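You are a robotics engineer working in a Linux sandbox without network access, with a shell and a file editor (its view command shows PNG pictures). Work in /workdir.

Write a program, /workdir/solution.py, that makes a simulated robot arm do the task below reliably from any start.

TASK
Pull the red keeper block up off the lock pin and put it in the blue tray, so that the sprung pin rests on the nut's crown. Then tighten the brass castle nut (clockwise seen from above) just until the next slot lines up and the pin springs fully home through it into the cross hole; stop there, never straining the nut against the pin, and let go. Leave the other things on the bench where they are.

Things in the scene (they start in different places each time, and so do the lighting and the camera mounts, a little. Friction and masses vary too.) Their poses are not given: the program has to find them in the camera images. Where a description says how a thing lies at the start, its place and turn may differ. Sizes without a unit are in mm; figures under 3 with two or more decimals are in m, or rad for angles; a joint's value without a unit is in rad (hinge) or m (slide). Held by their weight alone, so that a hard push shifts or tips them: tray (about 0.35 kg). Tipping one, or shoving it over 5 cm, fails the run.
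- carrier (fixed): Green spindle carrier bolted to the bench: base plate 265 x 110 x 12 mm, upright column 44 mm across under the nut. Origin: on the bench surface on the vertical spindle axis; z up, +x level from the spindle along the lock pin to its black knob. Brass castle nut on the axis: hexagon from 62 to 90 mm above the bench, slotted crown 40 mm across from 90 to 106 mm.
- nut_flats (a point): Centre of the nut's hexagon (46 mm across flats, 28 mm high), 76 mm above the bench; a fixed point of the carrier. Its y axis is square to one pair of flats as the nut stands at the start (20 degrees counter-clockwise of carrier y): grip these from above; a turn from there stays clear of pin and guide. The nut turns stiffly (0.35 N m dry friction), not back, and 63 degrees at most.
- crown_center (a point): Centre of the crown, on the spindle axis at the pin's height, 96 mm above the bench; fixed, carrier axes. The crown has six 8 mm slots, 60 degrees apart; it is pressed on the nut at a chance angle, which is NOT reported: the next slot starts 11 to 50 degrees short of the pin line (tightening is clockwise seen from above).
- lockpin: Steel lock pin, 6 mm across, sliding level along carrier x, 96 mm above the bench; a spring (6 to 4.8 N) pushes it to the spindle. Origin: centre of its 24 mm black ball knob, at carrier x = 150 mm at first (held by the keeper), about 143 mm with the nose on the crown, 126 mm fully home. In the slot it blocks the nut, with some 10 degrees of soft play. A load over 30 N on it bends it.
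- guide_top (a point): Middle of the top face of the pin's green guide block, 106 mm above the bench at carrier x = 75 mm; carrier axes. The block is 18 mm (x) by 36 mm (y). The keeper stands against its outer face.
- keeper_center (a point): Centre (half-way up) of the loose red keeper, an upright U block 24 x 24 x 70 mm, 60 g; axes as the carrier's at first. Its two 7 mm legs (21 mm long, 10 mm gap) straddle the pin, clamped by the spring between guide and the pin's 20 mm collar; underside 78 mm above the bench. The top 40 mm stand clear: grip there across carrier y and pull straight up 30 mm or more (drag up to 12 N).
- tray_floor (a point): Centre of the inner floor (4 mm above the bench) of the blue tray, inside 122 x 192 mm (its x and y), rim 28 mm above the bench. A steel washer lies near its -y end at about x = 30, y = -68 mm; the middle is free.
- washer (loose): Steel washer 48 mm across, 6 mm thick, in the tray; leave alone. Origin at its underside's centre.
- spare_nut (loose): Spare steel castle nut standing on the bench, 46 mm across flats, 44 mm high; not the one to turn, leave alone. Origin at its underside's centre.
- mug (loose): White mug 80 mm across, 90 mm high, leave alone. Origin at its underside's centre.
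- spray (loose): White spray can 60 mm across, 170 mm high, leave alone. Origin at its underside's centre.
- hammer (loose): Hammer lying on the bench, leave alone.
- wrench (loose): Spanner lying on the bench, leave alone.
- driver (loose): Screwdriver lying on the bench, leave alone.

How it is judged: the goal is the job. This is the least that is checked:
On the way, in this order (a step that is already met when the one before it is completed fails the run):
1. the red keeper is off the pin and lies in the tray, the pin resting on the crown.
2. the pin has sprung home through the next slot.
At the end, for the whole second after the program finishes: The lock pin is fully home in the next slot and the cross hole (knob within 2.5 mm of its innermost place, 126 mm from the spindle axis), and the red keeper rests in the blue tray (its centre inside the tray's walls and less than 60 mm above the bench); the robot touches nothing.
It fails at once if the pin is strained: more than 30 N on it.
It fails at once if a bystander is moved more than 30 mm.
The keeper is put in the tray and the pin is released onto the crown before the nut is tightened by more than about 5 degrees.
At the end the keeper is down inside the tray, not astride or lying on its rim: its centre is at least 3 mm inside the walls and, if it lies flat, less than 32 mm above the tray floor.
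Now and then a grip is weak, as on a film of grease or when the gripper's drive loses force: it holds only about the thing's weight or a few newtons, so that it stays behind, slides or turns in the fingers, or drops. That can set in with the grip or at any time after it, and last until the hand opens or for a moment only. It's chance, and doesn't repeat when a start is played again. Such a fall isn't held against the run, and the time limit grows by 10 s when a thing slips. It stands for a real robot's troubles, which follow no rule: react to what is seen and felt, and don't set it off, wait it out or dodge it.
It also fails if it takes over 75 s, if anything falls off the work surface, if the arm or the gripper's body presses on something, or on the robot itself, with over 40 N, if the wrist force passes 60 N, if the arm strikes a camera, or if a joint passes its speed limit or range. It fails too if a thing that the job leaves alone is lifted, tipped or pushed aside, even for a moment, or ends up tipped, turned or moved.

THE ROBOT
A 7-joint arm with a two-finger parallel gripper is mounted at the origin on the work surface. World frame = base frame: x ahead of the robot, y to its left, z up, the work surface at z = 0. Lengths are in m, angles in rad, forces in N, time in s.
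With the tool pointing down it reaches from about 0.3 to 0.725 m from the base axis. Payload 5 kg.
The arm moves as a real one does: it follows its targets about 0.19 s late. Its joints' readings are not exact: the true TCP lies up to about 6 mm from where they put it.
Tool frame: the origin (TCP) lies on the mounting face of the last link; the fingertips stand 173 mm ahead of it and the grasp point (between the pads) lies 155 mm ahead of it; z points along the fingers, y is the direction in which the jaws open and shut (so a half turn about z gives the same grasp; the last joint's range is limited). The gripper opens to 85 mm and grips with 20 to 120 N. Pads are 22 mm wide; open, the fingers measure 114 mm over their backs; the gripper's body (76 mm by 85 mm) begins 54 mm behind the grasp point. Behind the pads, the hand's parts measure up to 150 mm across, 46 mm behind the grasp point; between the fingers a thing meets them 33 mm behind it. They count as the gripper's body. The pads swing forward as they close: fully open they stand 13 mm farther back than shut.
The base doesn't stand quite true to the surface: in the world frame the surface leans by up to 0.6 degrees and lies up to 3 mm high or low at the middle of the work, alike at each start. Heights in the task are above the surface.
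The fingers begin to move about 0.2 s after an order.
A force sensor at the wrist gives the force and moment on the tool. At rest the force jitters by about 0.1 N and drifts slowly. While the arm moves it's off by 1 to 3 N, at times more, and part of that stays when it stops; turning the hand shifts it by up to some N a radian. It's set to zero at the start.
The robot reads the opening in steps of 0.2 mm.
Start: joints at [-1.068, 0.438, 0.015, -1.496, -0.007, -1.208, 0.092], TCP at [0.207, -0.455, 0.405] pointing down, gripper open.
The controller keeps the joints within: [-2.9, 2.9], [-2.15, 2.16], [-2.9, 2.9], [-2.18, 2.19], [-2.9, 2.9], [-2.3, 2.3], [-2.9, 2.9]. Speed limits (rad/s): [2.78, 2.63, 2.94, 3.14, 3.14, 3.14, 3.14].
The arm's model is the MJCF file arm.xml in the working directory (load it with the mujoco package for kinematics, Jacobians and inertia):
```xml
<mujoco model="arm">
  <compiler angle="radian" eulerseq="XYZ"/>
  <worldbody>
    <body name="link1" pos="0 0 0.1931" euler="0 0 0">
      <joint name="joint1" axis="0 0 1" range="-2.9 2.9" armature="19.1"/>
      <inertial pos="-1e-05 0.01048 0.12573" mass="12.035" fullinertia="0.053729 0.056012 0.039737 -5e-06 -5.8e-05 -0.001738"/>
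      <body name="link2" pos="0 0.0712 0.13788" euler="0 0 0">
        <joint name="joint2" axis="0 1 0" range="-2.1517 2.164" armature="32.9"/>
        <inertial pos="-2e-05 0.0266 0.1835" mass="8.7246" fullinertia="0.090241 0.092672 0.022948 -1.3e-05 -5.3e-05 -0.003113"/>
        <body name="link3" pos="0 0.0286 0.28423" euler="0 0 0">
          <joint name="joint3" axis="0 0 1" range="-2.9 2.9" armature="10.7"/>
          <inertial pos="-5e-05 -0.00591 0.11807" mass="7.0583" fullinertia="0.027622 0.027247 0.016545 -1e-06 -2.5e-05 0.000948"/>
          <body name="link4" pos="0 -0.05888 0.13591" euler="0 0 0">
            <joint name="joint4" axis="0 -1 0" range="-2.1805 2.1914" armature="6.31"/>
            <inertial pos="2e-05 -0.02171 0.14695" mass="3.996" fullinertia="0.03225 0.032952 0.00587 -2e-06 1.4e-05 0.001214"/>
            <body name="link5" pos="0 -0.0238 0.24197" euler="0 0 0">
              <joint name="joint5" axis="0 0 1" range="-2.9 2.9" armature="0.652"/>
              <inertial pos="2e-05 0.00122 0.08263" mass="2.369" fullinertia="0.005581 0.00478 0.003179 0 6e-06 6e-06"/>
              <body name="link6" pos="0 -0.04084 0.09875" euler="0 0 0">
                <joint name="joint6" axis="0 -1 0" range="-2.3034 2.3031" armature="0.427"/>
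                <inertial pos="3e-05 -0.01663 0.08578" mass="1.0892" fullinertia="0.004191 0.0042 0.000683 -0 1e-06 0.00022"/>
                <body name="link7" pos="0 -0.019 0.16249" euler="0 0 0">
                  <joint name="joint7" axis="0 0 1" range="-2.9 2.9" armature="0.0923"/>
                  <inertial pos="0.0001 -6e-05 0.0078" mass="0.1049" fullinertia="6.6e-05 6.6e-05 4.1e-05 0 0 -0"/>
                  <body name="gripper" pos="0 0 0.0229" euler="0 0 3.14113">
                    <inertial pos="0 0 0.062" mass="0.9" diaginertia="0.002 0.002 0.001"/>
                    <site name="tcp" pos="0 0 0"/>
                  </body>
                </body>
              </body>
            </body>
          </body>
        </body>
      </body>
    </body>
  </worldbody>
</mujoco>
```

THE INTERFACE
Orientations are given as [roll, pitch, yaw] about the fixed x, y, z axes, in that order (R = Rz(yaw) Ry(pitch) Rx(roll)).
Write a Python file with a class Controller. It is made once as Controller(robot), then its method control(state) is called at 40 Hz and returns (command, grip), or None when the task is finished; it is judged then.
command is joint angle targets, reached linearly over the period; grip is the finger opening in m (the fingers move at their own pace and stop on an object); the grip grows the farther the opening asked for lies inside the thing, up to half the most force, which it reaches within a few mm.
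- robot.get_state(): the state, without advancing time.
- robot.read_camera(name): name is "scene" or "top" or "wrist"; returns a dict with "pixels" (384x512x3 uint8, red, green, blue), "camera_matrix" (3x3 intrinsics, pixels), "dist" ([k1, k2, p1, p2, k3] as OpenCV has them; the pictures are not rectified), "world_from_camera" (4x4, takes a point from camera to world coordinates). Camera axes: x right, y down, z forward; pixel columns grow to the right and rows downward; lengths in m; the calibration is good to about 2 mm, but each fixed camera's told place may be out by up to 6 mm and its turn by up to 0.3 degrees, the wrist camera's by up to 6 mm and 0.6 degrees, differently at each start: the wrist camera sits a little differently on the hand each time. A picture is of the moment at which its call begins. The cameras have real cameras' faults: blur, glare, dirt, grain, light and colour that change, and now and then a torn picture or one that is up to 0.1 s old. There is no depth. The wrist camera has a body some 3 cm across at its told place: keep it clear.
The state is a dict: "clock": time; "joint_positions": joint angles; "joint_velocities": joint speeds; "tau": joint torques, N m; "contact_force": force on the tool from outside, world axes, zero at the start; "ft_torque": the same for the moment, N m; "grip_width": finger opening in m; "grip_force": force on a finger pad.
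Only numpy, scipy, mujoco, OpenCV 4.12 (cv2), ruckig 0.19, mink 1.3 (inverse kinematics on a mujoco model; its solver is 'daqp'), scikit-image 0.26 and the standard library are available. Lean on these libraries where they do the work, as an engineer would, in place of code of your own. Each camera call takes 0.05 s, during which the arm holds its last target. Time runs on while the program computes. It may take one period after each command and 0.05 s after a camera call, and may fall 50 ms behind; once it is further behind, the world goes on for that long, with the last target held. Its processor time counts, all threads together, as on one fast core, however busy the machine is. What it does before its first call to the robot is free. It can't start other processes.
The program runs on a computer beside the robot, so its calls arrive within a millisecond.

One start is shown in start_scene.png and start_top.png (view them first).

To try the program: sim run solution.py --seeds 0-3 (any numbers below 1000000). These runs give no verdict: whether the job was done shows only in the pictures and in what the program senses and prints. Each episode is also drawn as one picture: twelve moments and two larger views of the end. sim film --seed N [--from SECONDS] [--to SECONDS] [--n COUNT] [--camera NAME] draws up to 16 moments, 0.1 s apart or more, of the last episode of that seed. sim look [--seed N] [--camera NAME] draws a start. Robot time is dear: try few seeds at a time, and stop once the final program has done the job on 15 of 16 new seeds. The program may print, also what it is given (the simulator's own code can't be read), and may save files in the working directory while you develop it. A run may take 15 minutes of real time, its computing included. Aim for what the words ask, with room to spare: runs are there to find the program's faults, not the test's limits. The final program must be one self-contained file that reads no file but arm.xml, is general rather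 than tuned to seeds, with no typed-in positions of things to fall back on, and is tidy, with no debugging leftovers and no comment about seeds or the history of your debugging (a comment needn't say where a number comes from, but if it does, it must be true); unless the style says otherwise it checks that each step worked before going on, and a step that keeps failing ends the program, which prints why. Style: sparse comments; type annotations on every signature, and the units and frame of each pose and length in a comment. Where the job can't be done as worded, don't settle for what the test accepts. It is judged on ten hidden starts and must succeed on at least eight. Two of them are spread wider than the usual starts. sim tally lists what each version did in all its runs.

View /workdir/start_scene.png

View /workdir/start_top.png

```bash
cd /workdir; ls -la; sim --help; sim run --help; sim look --help; sim film --help; nproc
```

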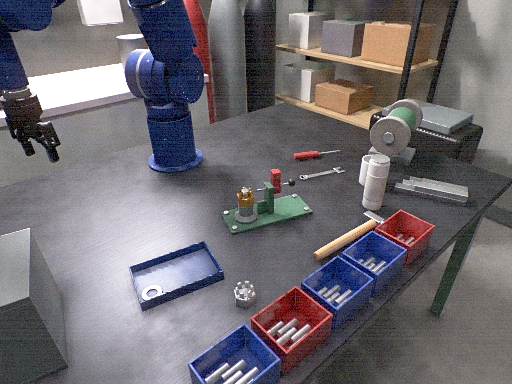

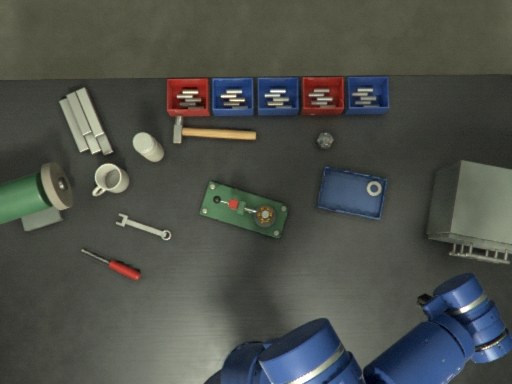

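```text
total 680
drwxr-xr-x  3 agent agent   4096 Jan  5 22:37 .
drwxr-xr-x 23 root  root    4096 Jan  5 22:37 ..
-rw-r--r--  1 agent agent   2415 Jan  1  1970 arm.xml
drwxr-xr-x  2 agent agent   4096 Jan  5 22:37 pics
-rw-r--r--  1 agent agent 411536 Jan  1  1970 start_scene.png
-rw-r--r--  1 agent agent 265484 Jan  1  1970 start_top.png
usage: sim [-h] {run,look,film,tally} ...

positional arguments:
  {run,look,film,tally}

options:
  -h, --help            show this help message and exit
usage: sim run [-h] [--seeds SEEDS] [--film] program

positional arguments:
  program

options:
  -h, --help     show this help message and exit
  --seeds SEEDS
  --film
usage: sim look [-h] [--seed SEED] [--camera CAMERA]

options:
  -h, --help       show this help message and exit
  --seed SEED
  --camera CAMERA
usage: sim film [-h] [--seed SEED] [--from START] [--to STOP] [--n N]
                [--camera CAMERA]

options:
  -h, --help       show this help message and exit
  --seed SEED
  --from START
  --to STOP
  --n N
  --camera CAMERA
4
```

```bash
cd /workdir; for s in 1 2 3 4 5 6 7 8; do sim look --seed $s --camera top; done; sim look --seed 1 --camera wrist; sim look --seed 1; ls pics; sim tally
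```

```text
picture: /workdir/pics/look_1.png
picture: /workdir/pics/look_2.png
picture: /workdir/pics/look_3.png
picture: /workdir/pics/look_4.png
picture: /workdir/pics/look_5.png
picture: /workdir/pics/look_6.png
picture: /workdir/pics/look_7.png
picture: /workdir/pics/look_8.png
picture: /workdir/pics/look_9.png
picture: /workdir/pics/look_10.png
look_1.png
look_10.png
look_2.png
look_3.png
look_4.png
look_5.png
look_6.png
look_7.png
look_8.png
look_9.png
no runs yet
```

```bash
cd /workdir; python -c "
import cv2,numpy as np
im=[cv2.imread(f'pics/look_{i}.png') for i in range(1,11)]
print([i.shape for i in im])
cv2.imwrite('m.png',np.vstack([np.hstack(im[i:i+3]) for i in (0,3,6)]))
"
```

View /workdir/m.png

```text
[(384, 512, 3), (384, 512, 3), (384, 512, 3), (384, 512, 3), (384, 512, 3), (384, 512, 3), (384, 512, 3), (384, 512, 3), (384, 512, 3), (384, 512, 3)]
```

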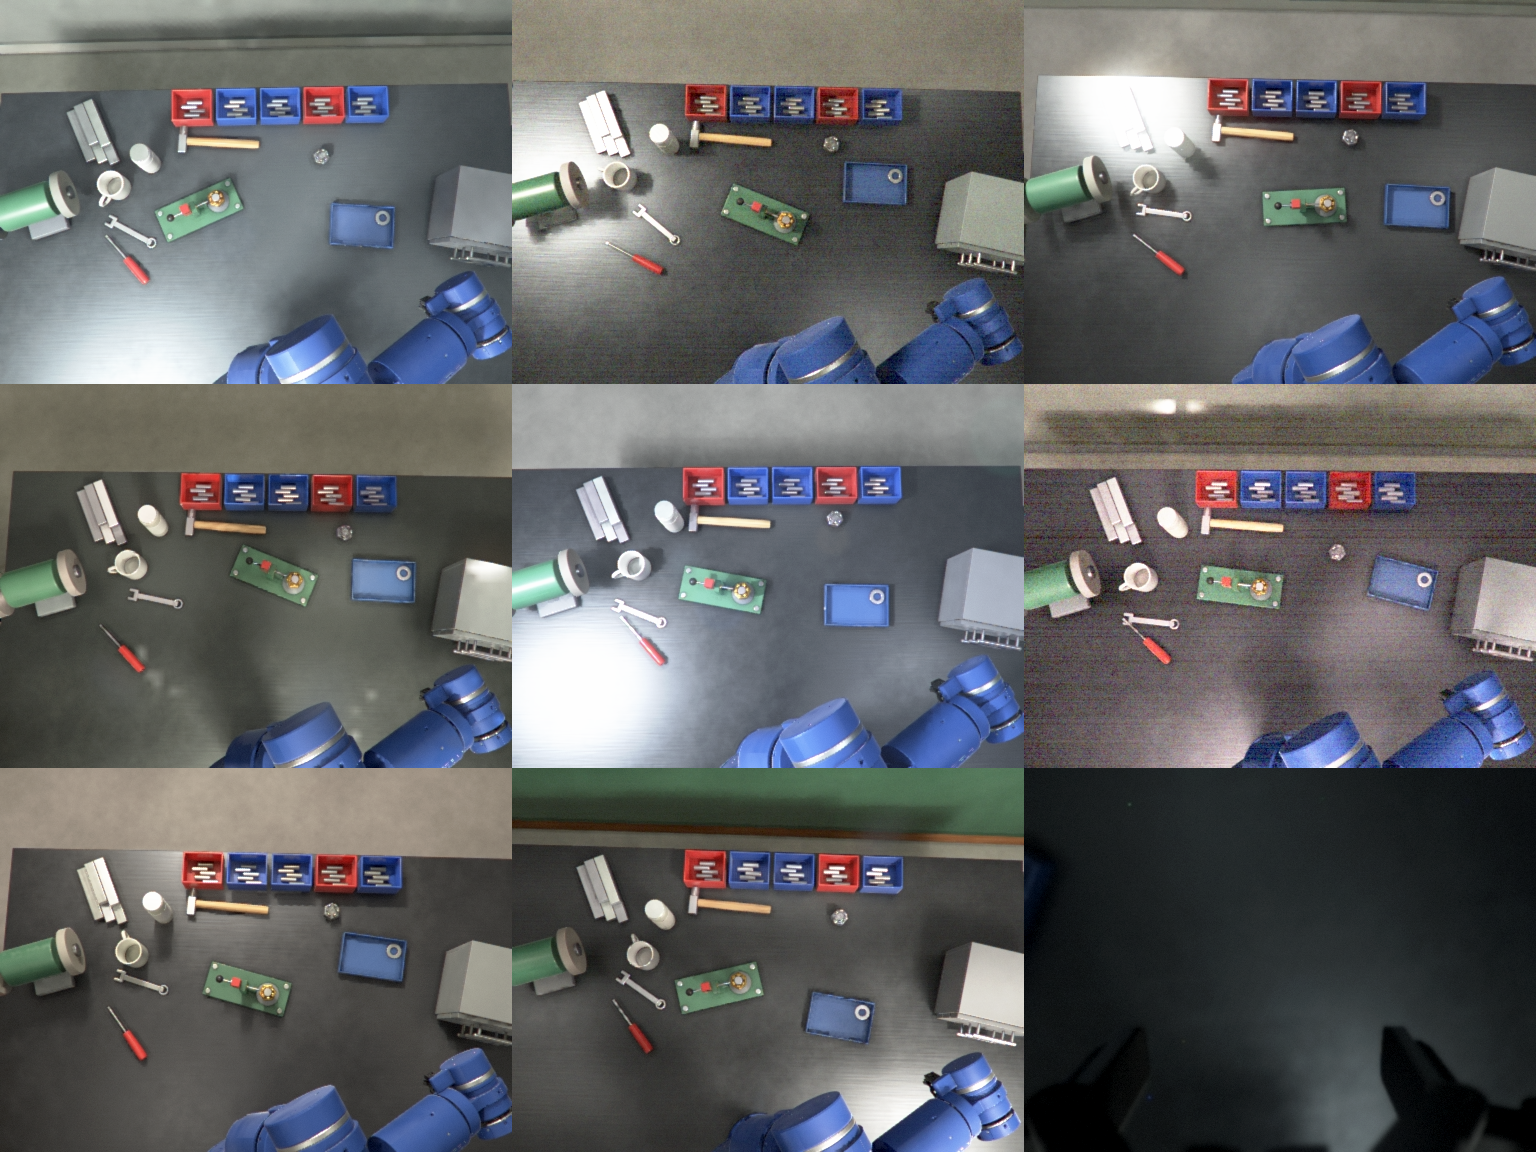

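```bash
cd /workdir; mkdir -p data; cat > probe.py <<'E'
import numpy as np, mujoco, pickle, time
np.set_printoptions(precision=4,suppress=True)
class Controller:
    def __init__(s,robot):
        s.r=robot
    def control(s,st):
        m=mujoco.MjModel.from_xml_path('arm.xml');d=mujoco.MjData(m)
        d.qpos[:]=st['joint_positions'];mujoco.mj_kinematics(m,d)
        T=np.eye(4);T[:3,:3]=d.site_xmat[0].reshape(3,3);T[:3,3]=d.site_xpos[0]
        print(st);print(T)
        out={}
        for n in ('top','scene','wrist'):
            c=s.r.read_camera(n);out[n]=c
            print(n,c['camera_matrix'],c['dist'],np.array(c['world_from_camera']),sep='\n')
        print(np.linalg.inv(T)@c['world_from_camera'])
        pickle.dump(out,open(f'data/probe_{time.time():.0f}.pkl','wb'))
        return None
E
sim run probe.py --seeds 1; ls data
```

```text
seed 1: ran (1.45 s)
  peaks (forces smoothed over 0.04 s; joint_speed as a share of its limit): {'wrist_N': 0.03, 'joint_speed': 0.0}
  printed:
    {'clock': 0.0, 'joint_positions': array([-1.0677,  0.4381,  0.0151, -1.4968, -0.0067, -1.208 ,  0.0917]), 'joint_velocities': array([-0.0015, -0.    ,  0.0023,  0.0005,  0.0007,  0.0021,  0.001 ]), 'tau': array([  0.1912, -71.5843,  -3.4411,  18.8437,  -1.0821,  -0.0308,
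             0.0184]), 'contact_force': array([0., 0., 0.]), 'ft_torque': array([ 0.004 , -0.0091,  0.0027]), 'grip_force': 0.0, 'grip_width': 0.08534499999999999}
    [[ 0.415  -0.9098 -0.0005  0.2074]
     [-0.9098 -0.415   0.0012 -0.4548]
     [-0.0013 -0.     -1.      0.4042]
     [ 0.      0.      0.      1.    ]]
    top
    [[487.04     0.     261.4733]
     [  0.     487.04   204.7267]
     [  0.       0.       1.    ]]
    [-0.0193  0.      0.      0.      0.    ]
    [[-0.0201 -0.9933  0.1135  0.3706]
     [-0.9998  0.0199 -0.0031  0.0001]
     [ 0.0008 -0.1136 -0.9935  1.5594]
     [ 0.      0.      0.      1.    ]]
    scene
    [[345.12     0.     263.2173]
     [  0.     344.7467 191.98  ]
     [  0.       0.       1.    ]]
    [-0.0546  0.0641  0.0003 -0.     -0.0207]
    [[ 0.6669  0.408  -0.6235  1.1629]
     [ 0.7451 -0.3602  0.5613 -0.5667]
     [ 0.0044 -0.8389 -0.5443  0.6329]
     [ 0.      0.      0.      1.    ]]
    wrist
    [[390.0373   0.     254.4547]
     [  0.     390.0373 188.3853]
     [  0.       0.       1.    ]]
    [0. 0. 0. 0. 0.]
    [[-0.9104 -0.3979 -0.1133  0.2359]
     [-0.4137  0.8756  0.2491 -0.5173]
     [ 0.0001  0.2737 -0.9618  0.3742]
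     [ 0.      0.      0.      1.    ]]
    [[-0.0013 -0.9622 -0.2724  0.0688]
     [ 1.     -0.0013 -0.0002  0.    ]
     [-0.0001 -0.2724  0.9622  0.0299]
     [ 0.      0.      0.      1.    ]]
1 run
probe_1799188749.pkl
```

```bash
cd /workdir; cat > base.py <<'E'
from __future__ import annotations
import cv2, mink, mujoco, numpy as np, ruckig, pickle, time
from scipy.spatial.transform import Rotation
DT=0.025
def rz(a): return Rotation.from_euler('z',a).as_matrix()
def project(c,P):
    T=np.asarray(c['world_from_camera']);p=(P-T[:3,3])@T[:3,:3]
    x,y=p[...,0]/p[...,2],p[...,1]/p[...,2];k1,k2,p1,p2,k3=c['dist'];r=x*x+y*y;g=1+r*(k1+r*(k2+r*k3))
    K=np.asarray(c['camera_matrix'])
    return np.stack([K[0,0]*(x*g+2*p1*x*y+p2*(r+2*x*x))+K[0,2],K[1,1]*(y*g+p1*(r+2*y*y)+2*p2*x*y)+K[1,2]],-1)
def ortho(c,z,s=0.003):
    X,Y=np.meshgrid(np.arange(0.15,0.9,s),np.arange(-0.6,0.6,s))
    P=np.stack([X,Y,X*0+z],-1);uv=project(c,P).astype(np.float32)
    return cv2.remap(cv2.GaussianBlur(c['pixels'].astype(np.float32),(0,0),0.8),uv,None,cv2.INTER_LINEAR),P
def dom(im,k):
    return (im[...,k]-np.delete(im,k,-1).max(-1))/(im.max(-1)+20)
def findrect(m,P,L,W,s=0.003):
    n=int(np.hypot(L,W)/2/s)+9;X,Y=np.meshgrid(np.arange(-n,n+1)*s,np.arange(-n,n+1)*s);best=(-9,)
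    for a in np.radians(np.arange(0,180,3)):
        u,v=X*np.cos(a)+Y*np.sin(a),-X*np.sin(a)+Y*np.cos(a);d=np.maximum(abs(u)-L/2,abs(v)-W/2)
        i=d<0;o=(d>0)&(d<0.02)
        r=cv2.filter2D(m,-1,(i/i.sum()-o/o.sum()).astype(np.float32));k=np.unravel_index(r.argmax(),r.shape)
        if r[k]>best[0]:best=(r[k],P[k],a)
    return best
class Base:
    def __init__(s,robot):
        s.r=robot;s.m=mujoco.MjModel.from_xml_path('arm.xml');s.cfg=mink.Configuration(s.m)
        s.task=mink.FrameTask('tcp','site',1.,1.);s.post=mink.PostureTask(s.m,cost=np.array([0,0,1e-2,0,0,0,0]));s.post.set_target(np.zeros(7))
        s.d=mujoco.MjData(s.m);s.grip=0.085;s.g=None
    def fk(s,q):
        s.d.qpos[:]=q;mujoco.mj_kinematics(s.m,s.d);T=np.eye(4);T[:3,:3]=s.d.site_xmat[0].reshape(3,3);T[:3,3]=s.d.site_xpos[0];return T
    def control(s,st):
        s.st=st
        if s.g is None:
            s.cfg.update(np.array(st['joint_positions']));T=s.fk(st['joint_positions']);s.pose=np.r_[T[:3,3],np.arctan2(T[1,0],T[0,0])];s.g=s.run()
        try: next(s.g)
        except StopIteration: return None
        s.task.set_target(mink.SE3.from_rotation_and_translation(mink.SO3.from_rpy_radians(np.pi,0,s.pose[3]),s.pose[:3]))
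        for _ in range(3): s.cfg.integrate_inplace(mink.solve_ik(s.cfg,[s.task,s.post],DT,'daqp',damping=1e-4),DT)
        return s.cfg.q.copy(),s.grip
    def move(s,goal,v=0.35):
        o=ruckig.Ruckig(4);i=ruckig.InputParameter(4);t=ruckig.Trajectory(4)
        i.current_position=list(s.pose);i.target_position=list(goal);i.max_velocity=[v]*3+[1.6];i.max_acceleration=[.8]*3+[4];i.max_jerk=[4]*3+[20]
        o.calculate(i,t)
        for k in np.arange(DT,t.duration+DT,DT):
            s.pose=np.array(t.at_time(min(k,t.duration))[0]);yield
    def wait(s,t):
        for _ in range(int(t/DT)):yield
E
cat base.py > probe.py; cat >> probe.py <<'E'
class Controller(Base):
    def run(s):
        out={'top':s.r.read_camera('top'),'scene':s.r.read_camera('scene'),'w':[]};c=out['top']
        im,P=ortho(c,0.012);sc,p,a=findrect(np.clip(dom(im,1)/0.12,0,1),P,.265,.11);print(sc,p,a)
        im,P=ortho(c,0.02);print(findrect(np.clip((dom(im,2)-.08)/0.15,0,1),P,.198,.128))
        out['plate']=(p,a)
        yield
        print(s.st['clock'])
        for dy,x,y,z in ((-np.pi,0,0,.40),(-np.pi/2,0,0,.38),(0,0,0,.40),(0,0,0,.36),(0,-.09,0,.36)):
            q=p+rz(a)@[x,y,0]
            yield from s.move([q[0],q[1],z,a+dy]);yield from s.wait(.6)
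            out['w'].append((s.r.read_camera('wrist'),s.fk(s.st['joint_positions'])));print(s.st['clock'],s.st['joint_positions'].round(2),(out['w'][-1][1][:3,3]-s.pose[:3]).round(4),s.st['contact_force'].round(2),s.st['ft_torque'].round(3))
        pickle.dump(out,open(f'data/v_{time.time():.2f}.pkl','wb'))
E
sim run probe.py --seeds 1-3; python -c "
import pickle,glob,cv2,numpy as np
D=[pickle.load(open(f,'rb')) for f in sorted(glob.glob('data/v_*'))]
cv2.imwrite('m.png',np.vstack([np.hstack([d['w'][i][0]['pixels'] for i in (0,1,3,4)]) for d in D])[...,::-1])"
```

View /workdir/m.png

```text
seed 1: ran (12.19 s, 0.37 s of it while the program computed)
  peaks (forces smoothed over 0.04 s; joint_speed as a share of its limit): {'wrist_N': 1.13, 'joint_speed': 0.5}
  printed:
    0.67662156 [0.537 0.195 0.012] 1.9896753472735358
    (np.float32(0.7533387), array([ 0.477, -0.321,  0.02 ]), np.float64(1.4660765716752369))
    0.4917
    3.5667 [ 0.42  0.61  0.   -1.23  0.   -1.3   1.58] [-0.0004  0.0004  0.0003] [ 0.13  0.42 -0.39] [0.014 0.002 0.013]
    5.7917 [ 0.42  0.63  0.   -1.26  0.   -1.25  0.01] [-0.0002  0.0005  0.0002] [0.15 2.01 0.26] [ 0.006 -0.006  0.035]
    8.0167 [ 0.42  0.61  0.   -1.23  0.   -1.3  -1.57] [ 0.0001 -0.0001 -0.0005] [-1.34  2.33  0.29] [0.026 0.009 0.009]
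    9.3417 [ 0.42  0.64  0.   -1.29  0.   -1.2  -1.57] [ 0.0001 -0.0001 -0.    ] [-1.8   2.37  0.24] [0.018 0.013 0.017]
    10.8417 [ 0.27  0.67 -0.   -1.24  0.   -1.23 -1.72] [-0.0002  0.0003 -0.0002] [-1.39  2.57  0.12] [0.025 0.012 0.008]
seed 2: ran (11.75 s, 0.42 s of it while the program computed)
  peaks (forces smoothed over 0.04 s; joint_speed as a share of its limit): {'wrist_N': 1.07, 'joint_speed': 0.5}
  printed:
    0.5461699 [0.525 0.009 0.012] 1.2042771838760873
    (np.float32(0.7392621), array([ 0.63 , -0.348,  0.02 ]), np.float64(1.5707963267948966))
    0.55
    3.1 [ 0.1   0.5  -0.   -1.41 -0.   -1.23  2.04] [-0.0002 -0.001   0.0003] [-0.23 -0.7  -0.22] [ 0.003 -0.007  0.021]
    5.325 [ 0.1   0.52 -0.   -1.44 -0.   -1.18  0.47] [-0.     -0.0001  0.0003] [0.24 0.18 0.2 ] [ 0.     0.011 -0.005]
    7.55 [ 0.1   0.5  -0.   -1.41 -0.   -1.23 -1.11] [-0.     -0.0001 -0.0004] [-0.78  0.76 -0.11] [ 0.008 -0.006  0.002]
    8.875 [ 0.1   0.54 -0.   -1.48 -0.   -1.13 -1.11] [ 0.     -0.0001 -0.    ] [-0.22  0.2  -0.12] [-0.001 -0.007  0.001]
    10.4 [-0.06  0.48 -0.   -1.57 -0.   -1.09 -1.27] [ 0.0001  0.0003 -0.0001] [-0.69  0.43 -0.4 ] [0.008 0.007 0.006]
seed 3: ran (11.57 s, 0.42 s of it while the program computed)
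  peaks (forces smoothed over 0.04 s; joint_speed as a share of its limit): {'wrist_N': 1.06, 'joint_speed': 0.5}
  printed:
    0.582524 [ 0.525 -0.054  0.012] 1.6755160819145565
    (np.float32(0.6991665), array([ 0.537, -0.414,  0.02 ]), np.float64(1.5707963267948966))
    0.5417
    2.9167 [-0.02  0.51 -0.   -1.4  -0.   -1.23  1.44] [-0.0003 -0.0009  0.0002] [-0.07 -0.45 -0.61] [ 0.015  0.01  -0.009]
    5.1417 [-0.02  0.53 -0.   -1.43 -0.   -1.18 -0.13] [ 0.     -0.0001  0.0002] [-0.68  0.08 -0.24] [0.007 0.013 0.013]
    7.3667 [-0.02  0.51 -0.   -1.4  -0.   -1.23 -1.7 ] [-0.     -0.0001 -0.0004] [-0.66 -0.83 -0.6 ] [-0.013  0.002  0.001]
    8.6917 [-0.02  0.54 -0.   -1.47  0.   -1.13 -1.7 ] [ 0.      0.0001 -0.0001] [-0.77 -0.69 -0.63] [-0.012  0.012  0.007]
    10.2167 [-0.18  0.6  -0.   -1.37 -0.   -1.17 -1.86] [0.0001 0.0006 0.0003] [-0.83 -0.85 -0.46] [-0.018  0.017  0.001]
seed 1 drawn, picture: /workdir/pics/film_4_1.png
seed 2 drawn, picture: /workdir/pics/film_4_2.png
seed 3 drawn, picture: /workdir/pics/film_4_3.png
3 run
```

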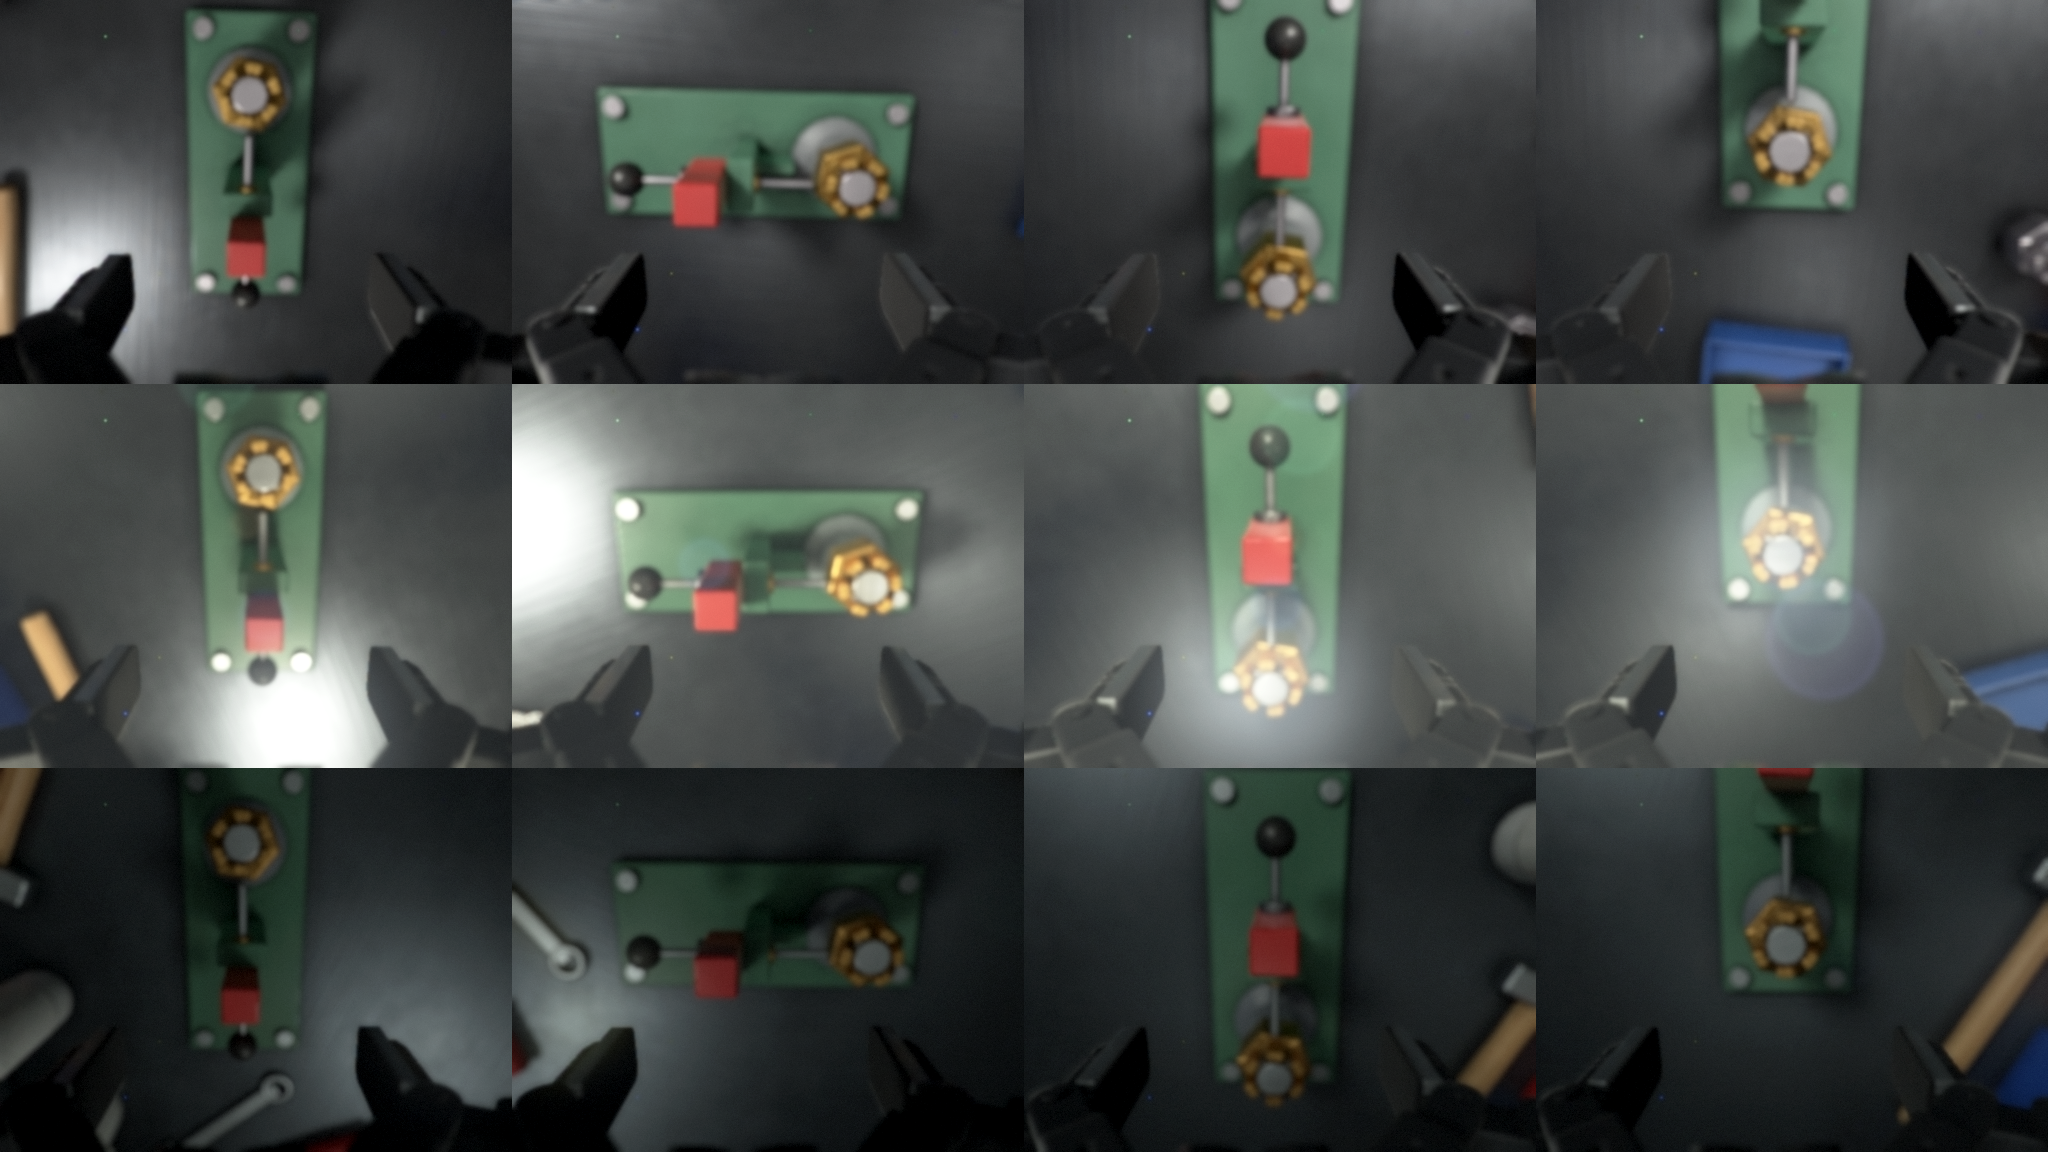

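```bash
cd /workdir; python -c "
import pickle,glob,cv2,numpy as np
D=[pickle.load(open(f,'rb')) for f in sorted(glob.glob('data/v_*'))]
C=[[(249,95),(343,185),(254,150)],[(263,90),(356,200),(246,168)],[(241,77),(358,188),(250,176)]]
def cr(im,c): 
    a=im[c[1]-60:c[1]+60,c[0]-60:c[0]+60].astype(float);a=(a-a.min())/(a.max()-a.min())*255
    return cv2.resize(a,None,fx=3.5,fy=3.5,interpolation=cv2.INTER_CUBIC).clip(0,255).astype('uint8')
cv2.imwrite('m.png',np.vstack([np.hstack([cr(d['w'][i][0]['pixels'],c) for i,c in zip((0,1,4),cs)]) for d,cs in zip(D,C)])[...,::-1])
np.set_printoptions(precision=4,suppress=True)
for d in D:
  for c,T in d['w'][:3]: print((np.linalg.inv(T)@c['world_from_camera'])[:3].ravel(),c['camera_matrix'][0],c['dist'])
"
```

View /workdir/m.png

```text
[-0.0013 -0.9622 -0.2724  0.0687  1.     -0.0013 -0.0002  0.     -0.0001
 -0.2724  0.9622  0.0299] [390.0373   0.     254.4547] [0. 0. 0. 0. 0.]
[-0.0016 -0.9622 -0.2725  0.0688  1.     -0.0015 -0.0003  0.     -0.0001
 -0.2725  0.9622  0.0298] [390.0373   0.     254.4547] [0. 0. 0. 0. 0.]
[-0.0014 -0.9622 -0.2724  0.0688  1.     -0.0014 -0.0002  0.     -0.0001
 -0.2724  0.9622  0.03  ] [390.0373   0.     254.4547] [0. 0. 0. 0. 0.]
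[-0.0015 -0.9621 -0.2727  0.069   1.     -0.0013 -0.0008  0.      0.0004
 -0.2727  0.9621  0.0297] [390.0373   0.     254.4547] [0. 0. 0. 0. 0.]
[-0.0013 -0.9622 -0.2724  0.0687  1.     -0.0013 -0.0002  0.     -0.0001
 -0.2724  0.9622  0.0299] [390.0373   0.     254.4547] [0. 0. 0. 0. 0.]
[-0.0013 -0.9622 -0.2724  0.0688  1.     -0.0013 -0.0002  0.     -0.0001
 -0.2724  0.9622  0.0299] [390.0373   0.     254.4547] [0. 0. 0. 0. 0.]
[-0.0013 -0.9622 -0.2724  0.0688  1.     -0.0013 -0.0002  0.     -0.0001
 -0.2724  0.9622  0.0299] [390.0373   0.     254.4547] [0. 0. 0. 0. 0.]
[-0.0013 -0.9622 -0.2724  0.0688  1.     -0.0013 -0.0002  0.     -0.0001
 -0.2724  0.9622  0.0299] [390.0373   0.     254.4547] [0. 0. 0. 0. 0.]
[-0.0013 -0.9622 -0.2724  0.0688  1.     -0.0013 -0.0002  0.     -0.0001
 -0.2724  0.9622  0.0299] [390.0373   0.     254.4547] [0. 0. 0. 0. 0.]
```

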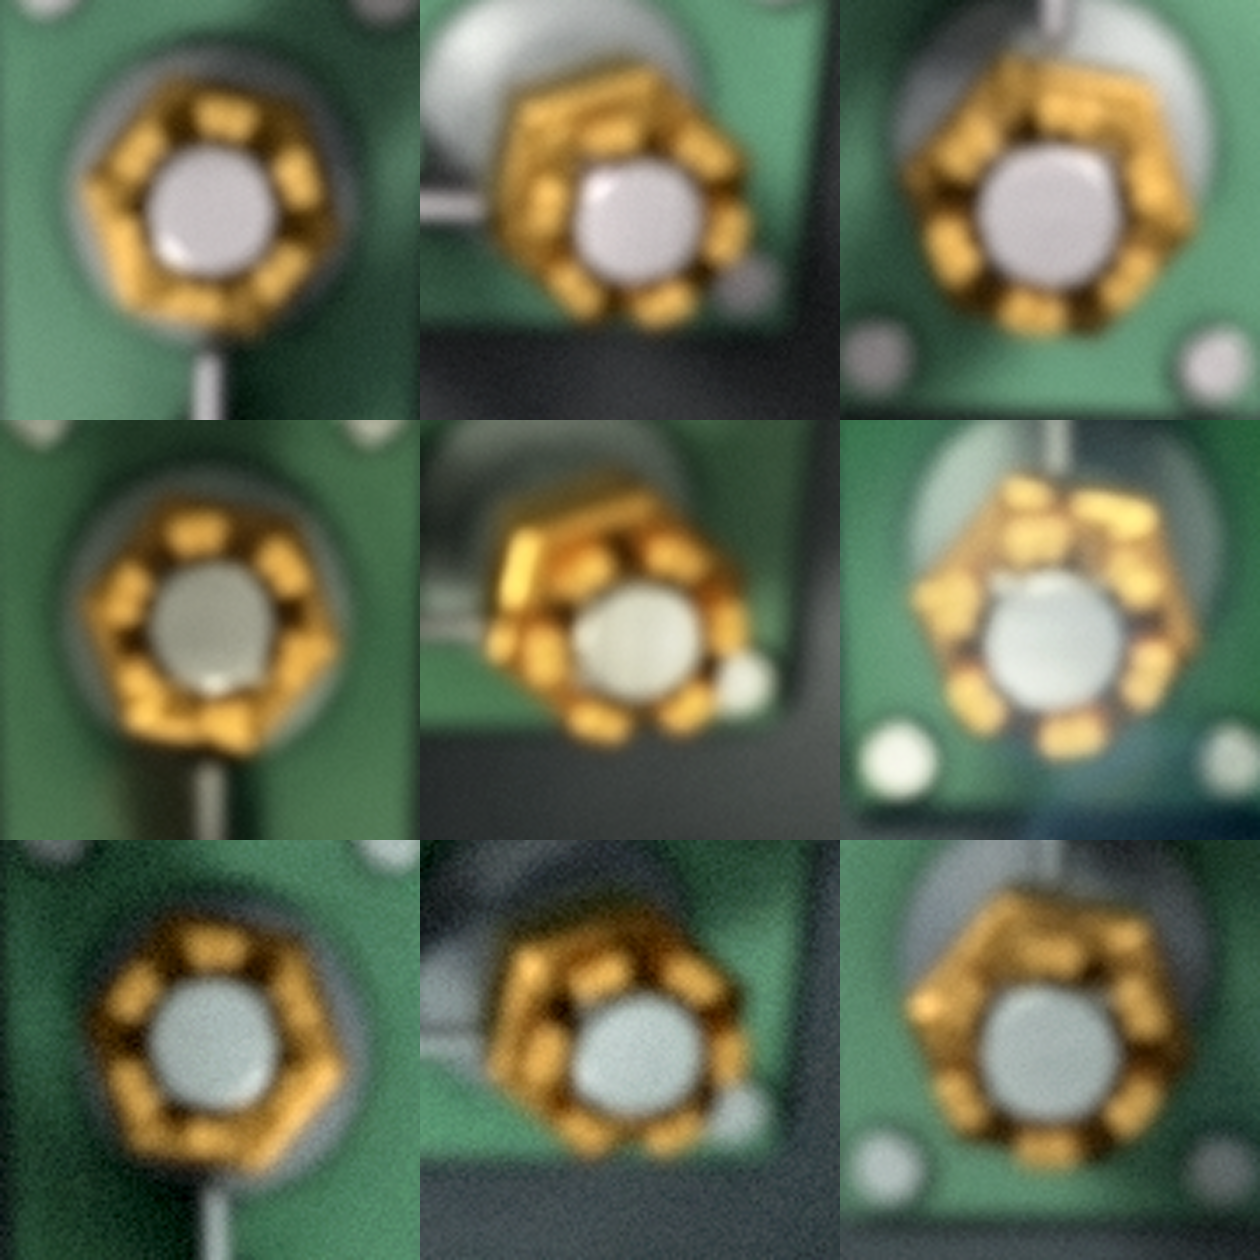

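```bash
cd /workdir; cat > geo.py <<'E'
from base import *
import glob
from scipy.optimize import least_squares
np.set_printoptions(precision=2,suppress=True,linewidth=160)
D=[pickle.load(open(f,'rb')) for f in sorted(glob.glob('data/v_*'))]
def disc(c,P,r,w,search,ring):
    s=.0005;n=int((search+r+ring)/s);g=np.arange(-n,n+1)*s;X,Y=np.meshgrid(g,g);Q=P+np.stack([X,Y,0*X],-1)
    uv=project(c,Q).astype(np.float32);im=cv2.remap(c['pixels'].astype(np.float32),uv,None,cv2.INTER_LINEAR,borderMode=cv2.BORDER_REPLICATE)
    f=w(im).astype(np.float32);m=int((r+ring)/s);R=np.hypot(X,Y)[n-m:n+m+1,n-m:n+m+1]
    t=np.tanh((r-R)/.0015).astype(np.float32)
    sc=np.nan_to_num(cv2.matchTemplate(f,t,cv2.TM_CCOEFF_NORMED,mask=(R<r+ring).astype(np.float32)),posinf=0,neginf=0);sc[sc>1]=0;k=np.unravel_index(sc.argmax(),sc.shape)
    return uv[k[0]+m,k[1]+m],sc[k]
grey=lambda im:im[...,2]-.5*im[...,0]
ng=lambda im:(im[...,0]+im[...,2]-2*im[...,1])/(im[...,1]+20)
dark=lambda im:-im[...,1]
def pts(g): return np.array([[0,0,g[0]],[.15,0,.096]]+[[x,y,g[4]] for x in g[1:3] for y in(-g[3],g[3])])
g0=np.array([.106,-.05,.185,.04,.015]);obs=[];ims=[]
for i,d in enumerate(D):
    p,a=d['plate'];o=p-rz(a)@[.067,0,.012];d['x0']=np.r_[o,a];row=[]
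    for j,(c,T) in enumerate(d['w']):
        im=c['pixels'].copy()
        for k,P in enumerate(pts(g0)@rz(a).T+o):
            uv,sc=disc(c,P,*((.012,grey,.02,.006) if k==0 else (.012,dark,.02,.005) if k==1 else (.009,ng,.02,.005)))
            if sc>.7 and 12<uv[1]<372: obs.append((i,j,k,uv))
            cv2.circle(im,tuple(uv.round().astype(int)),2,(255,0,255),-1);cv2.putText(im,f'{sc:.2f}',tuple(uv.astype(int)+8),0,.45,(255,255,0))
        row.append(im)
    ims.append(np.hstack(row[:4]))
cv2.imwrite('m.png',np.vstack(ims)[...,::-1])
def res(x):
    g=x[:5];r=[]
    for i,j,k,uv in obs:
        y=x[5+12*i:17+12*i];c,_=D[i]['w'][j];E=np.eye(4);E[:3,:3]=Rotation.from_rotvec(y[7:10]).as_matrix();E[:3,3]=y[4:7]
        r+=list(project(dict(c,world_from_camera=c['world_from_camera']@E),Rotation.from_rotvec([*y[10:],0]).apply(rz(y[3])@pts(g)[k])+y[:3])-uv)
    for i in range(len(D)):
        y=x[5+12*i:17+12*i];r+=list(np.r_[y[2]/.004,y[4:7]/.003,y[7:]/.006]*.6)
    return np.array(r)
s=least_squares(res,np.r_[g0,np.concatenate([np.r_[d['x0'],np.zeros(8)] for d in D])],loss='soft_l1',x_scale=.003)
print(s.x[:5]*1e3);print(s.x[5:].reshape(-1,12)*1e3);print([d['x0']*1e3 for d in D]);e=np.hypot(*s.fun[:2*len(obs)].reshape(-1,2).T);print(np.median(e),[(o[:3],round(v,1)) for o,v in zip(obs,e) if v>1.5])
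E
python geo.py
```

View /workdir/m.png

```text
[106.67 -50.9  185.71  40.1   17.63]
[[ 533.15 -113.15    1.86 1651.78    1.15   -0.71    0.9     2.4     3.03   -1.47   -1.91   -2.31]
 [ 496.71  -52.52   -0.88 1208.4     1.67   -5.05   -1.59    0.72   -5.83   -8.23    4.69   -7.12]
 [ 569.52  129.31   -0.12 1979.64    5.67   -2.66   -0.73    3.54    0.52    0.43    0.76   -4.04]]
[array([ 532.  , -120.63,    0.  , 1675.52]), array([ 500.99,  -53.55,    0.  , 1204.28]), array([ 564.25,  133.79,    0.  , 1989.68])]
0.49676212191263686 [((1, 3, 3), np.float64(1.6)), ((2, 0, 1), np.float64(1.9))]
```

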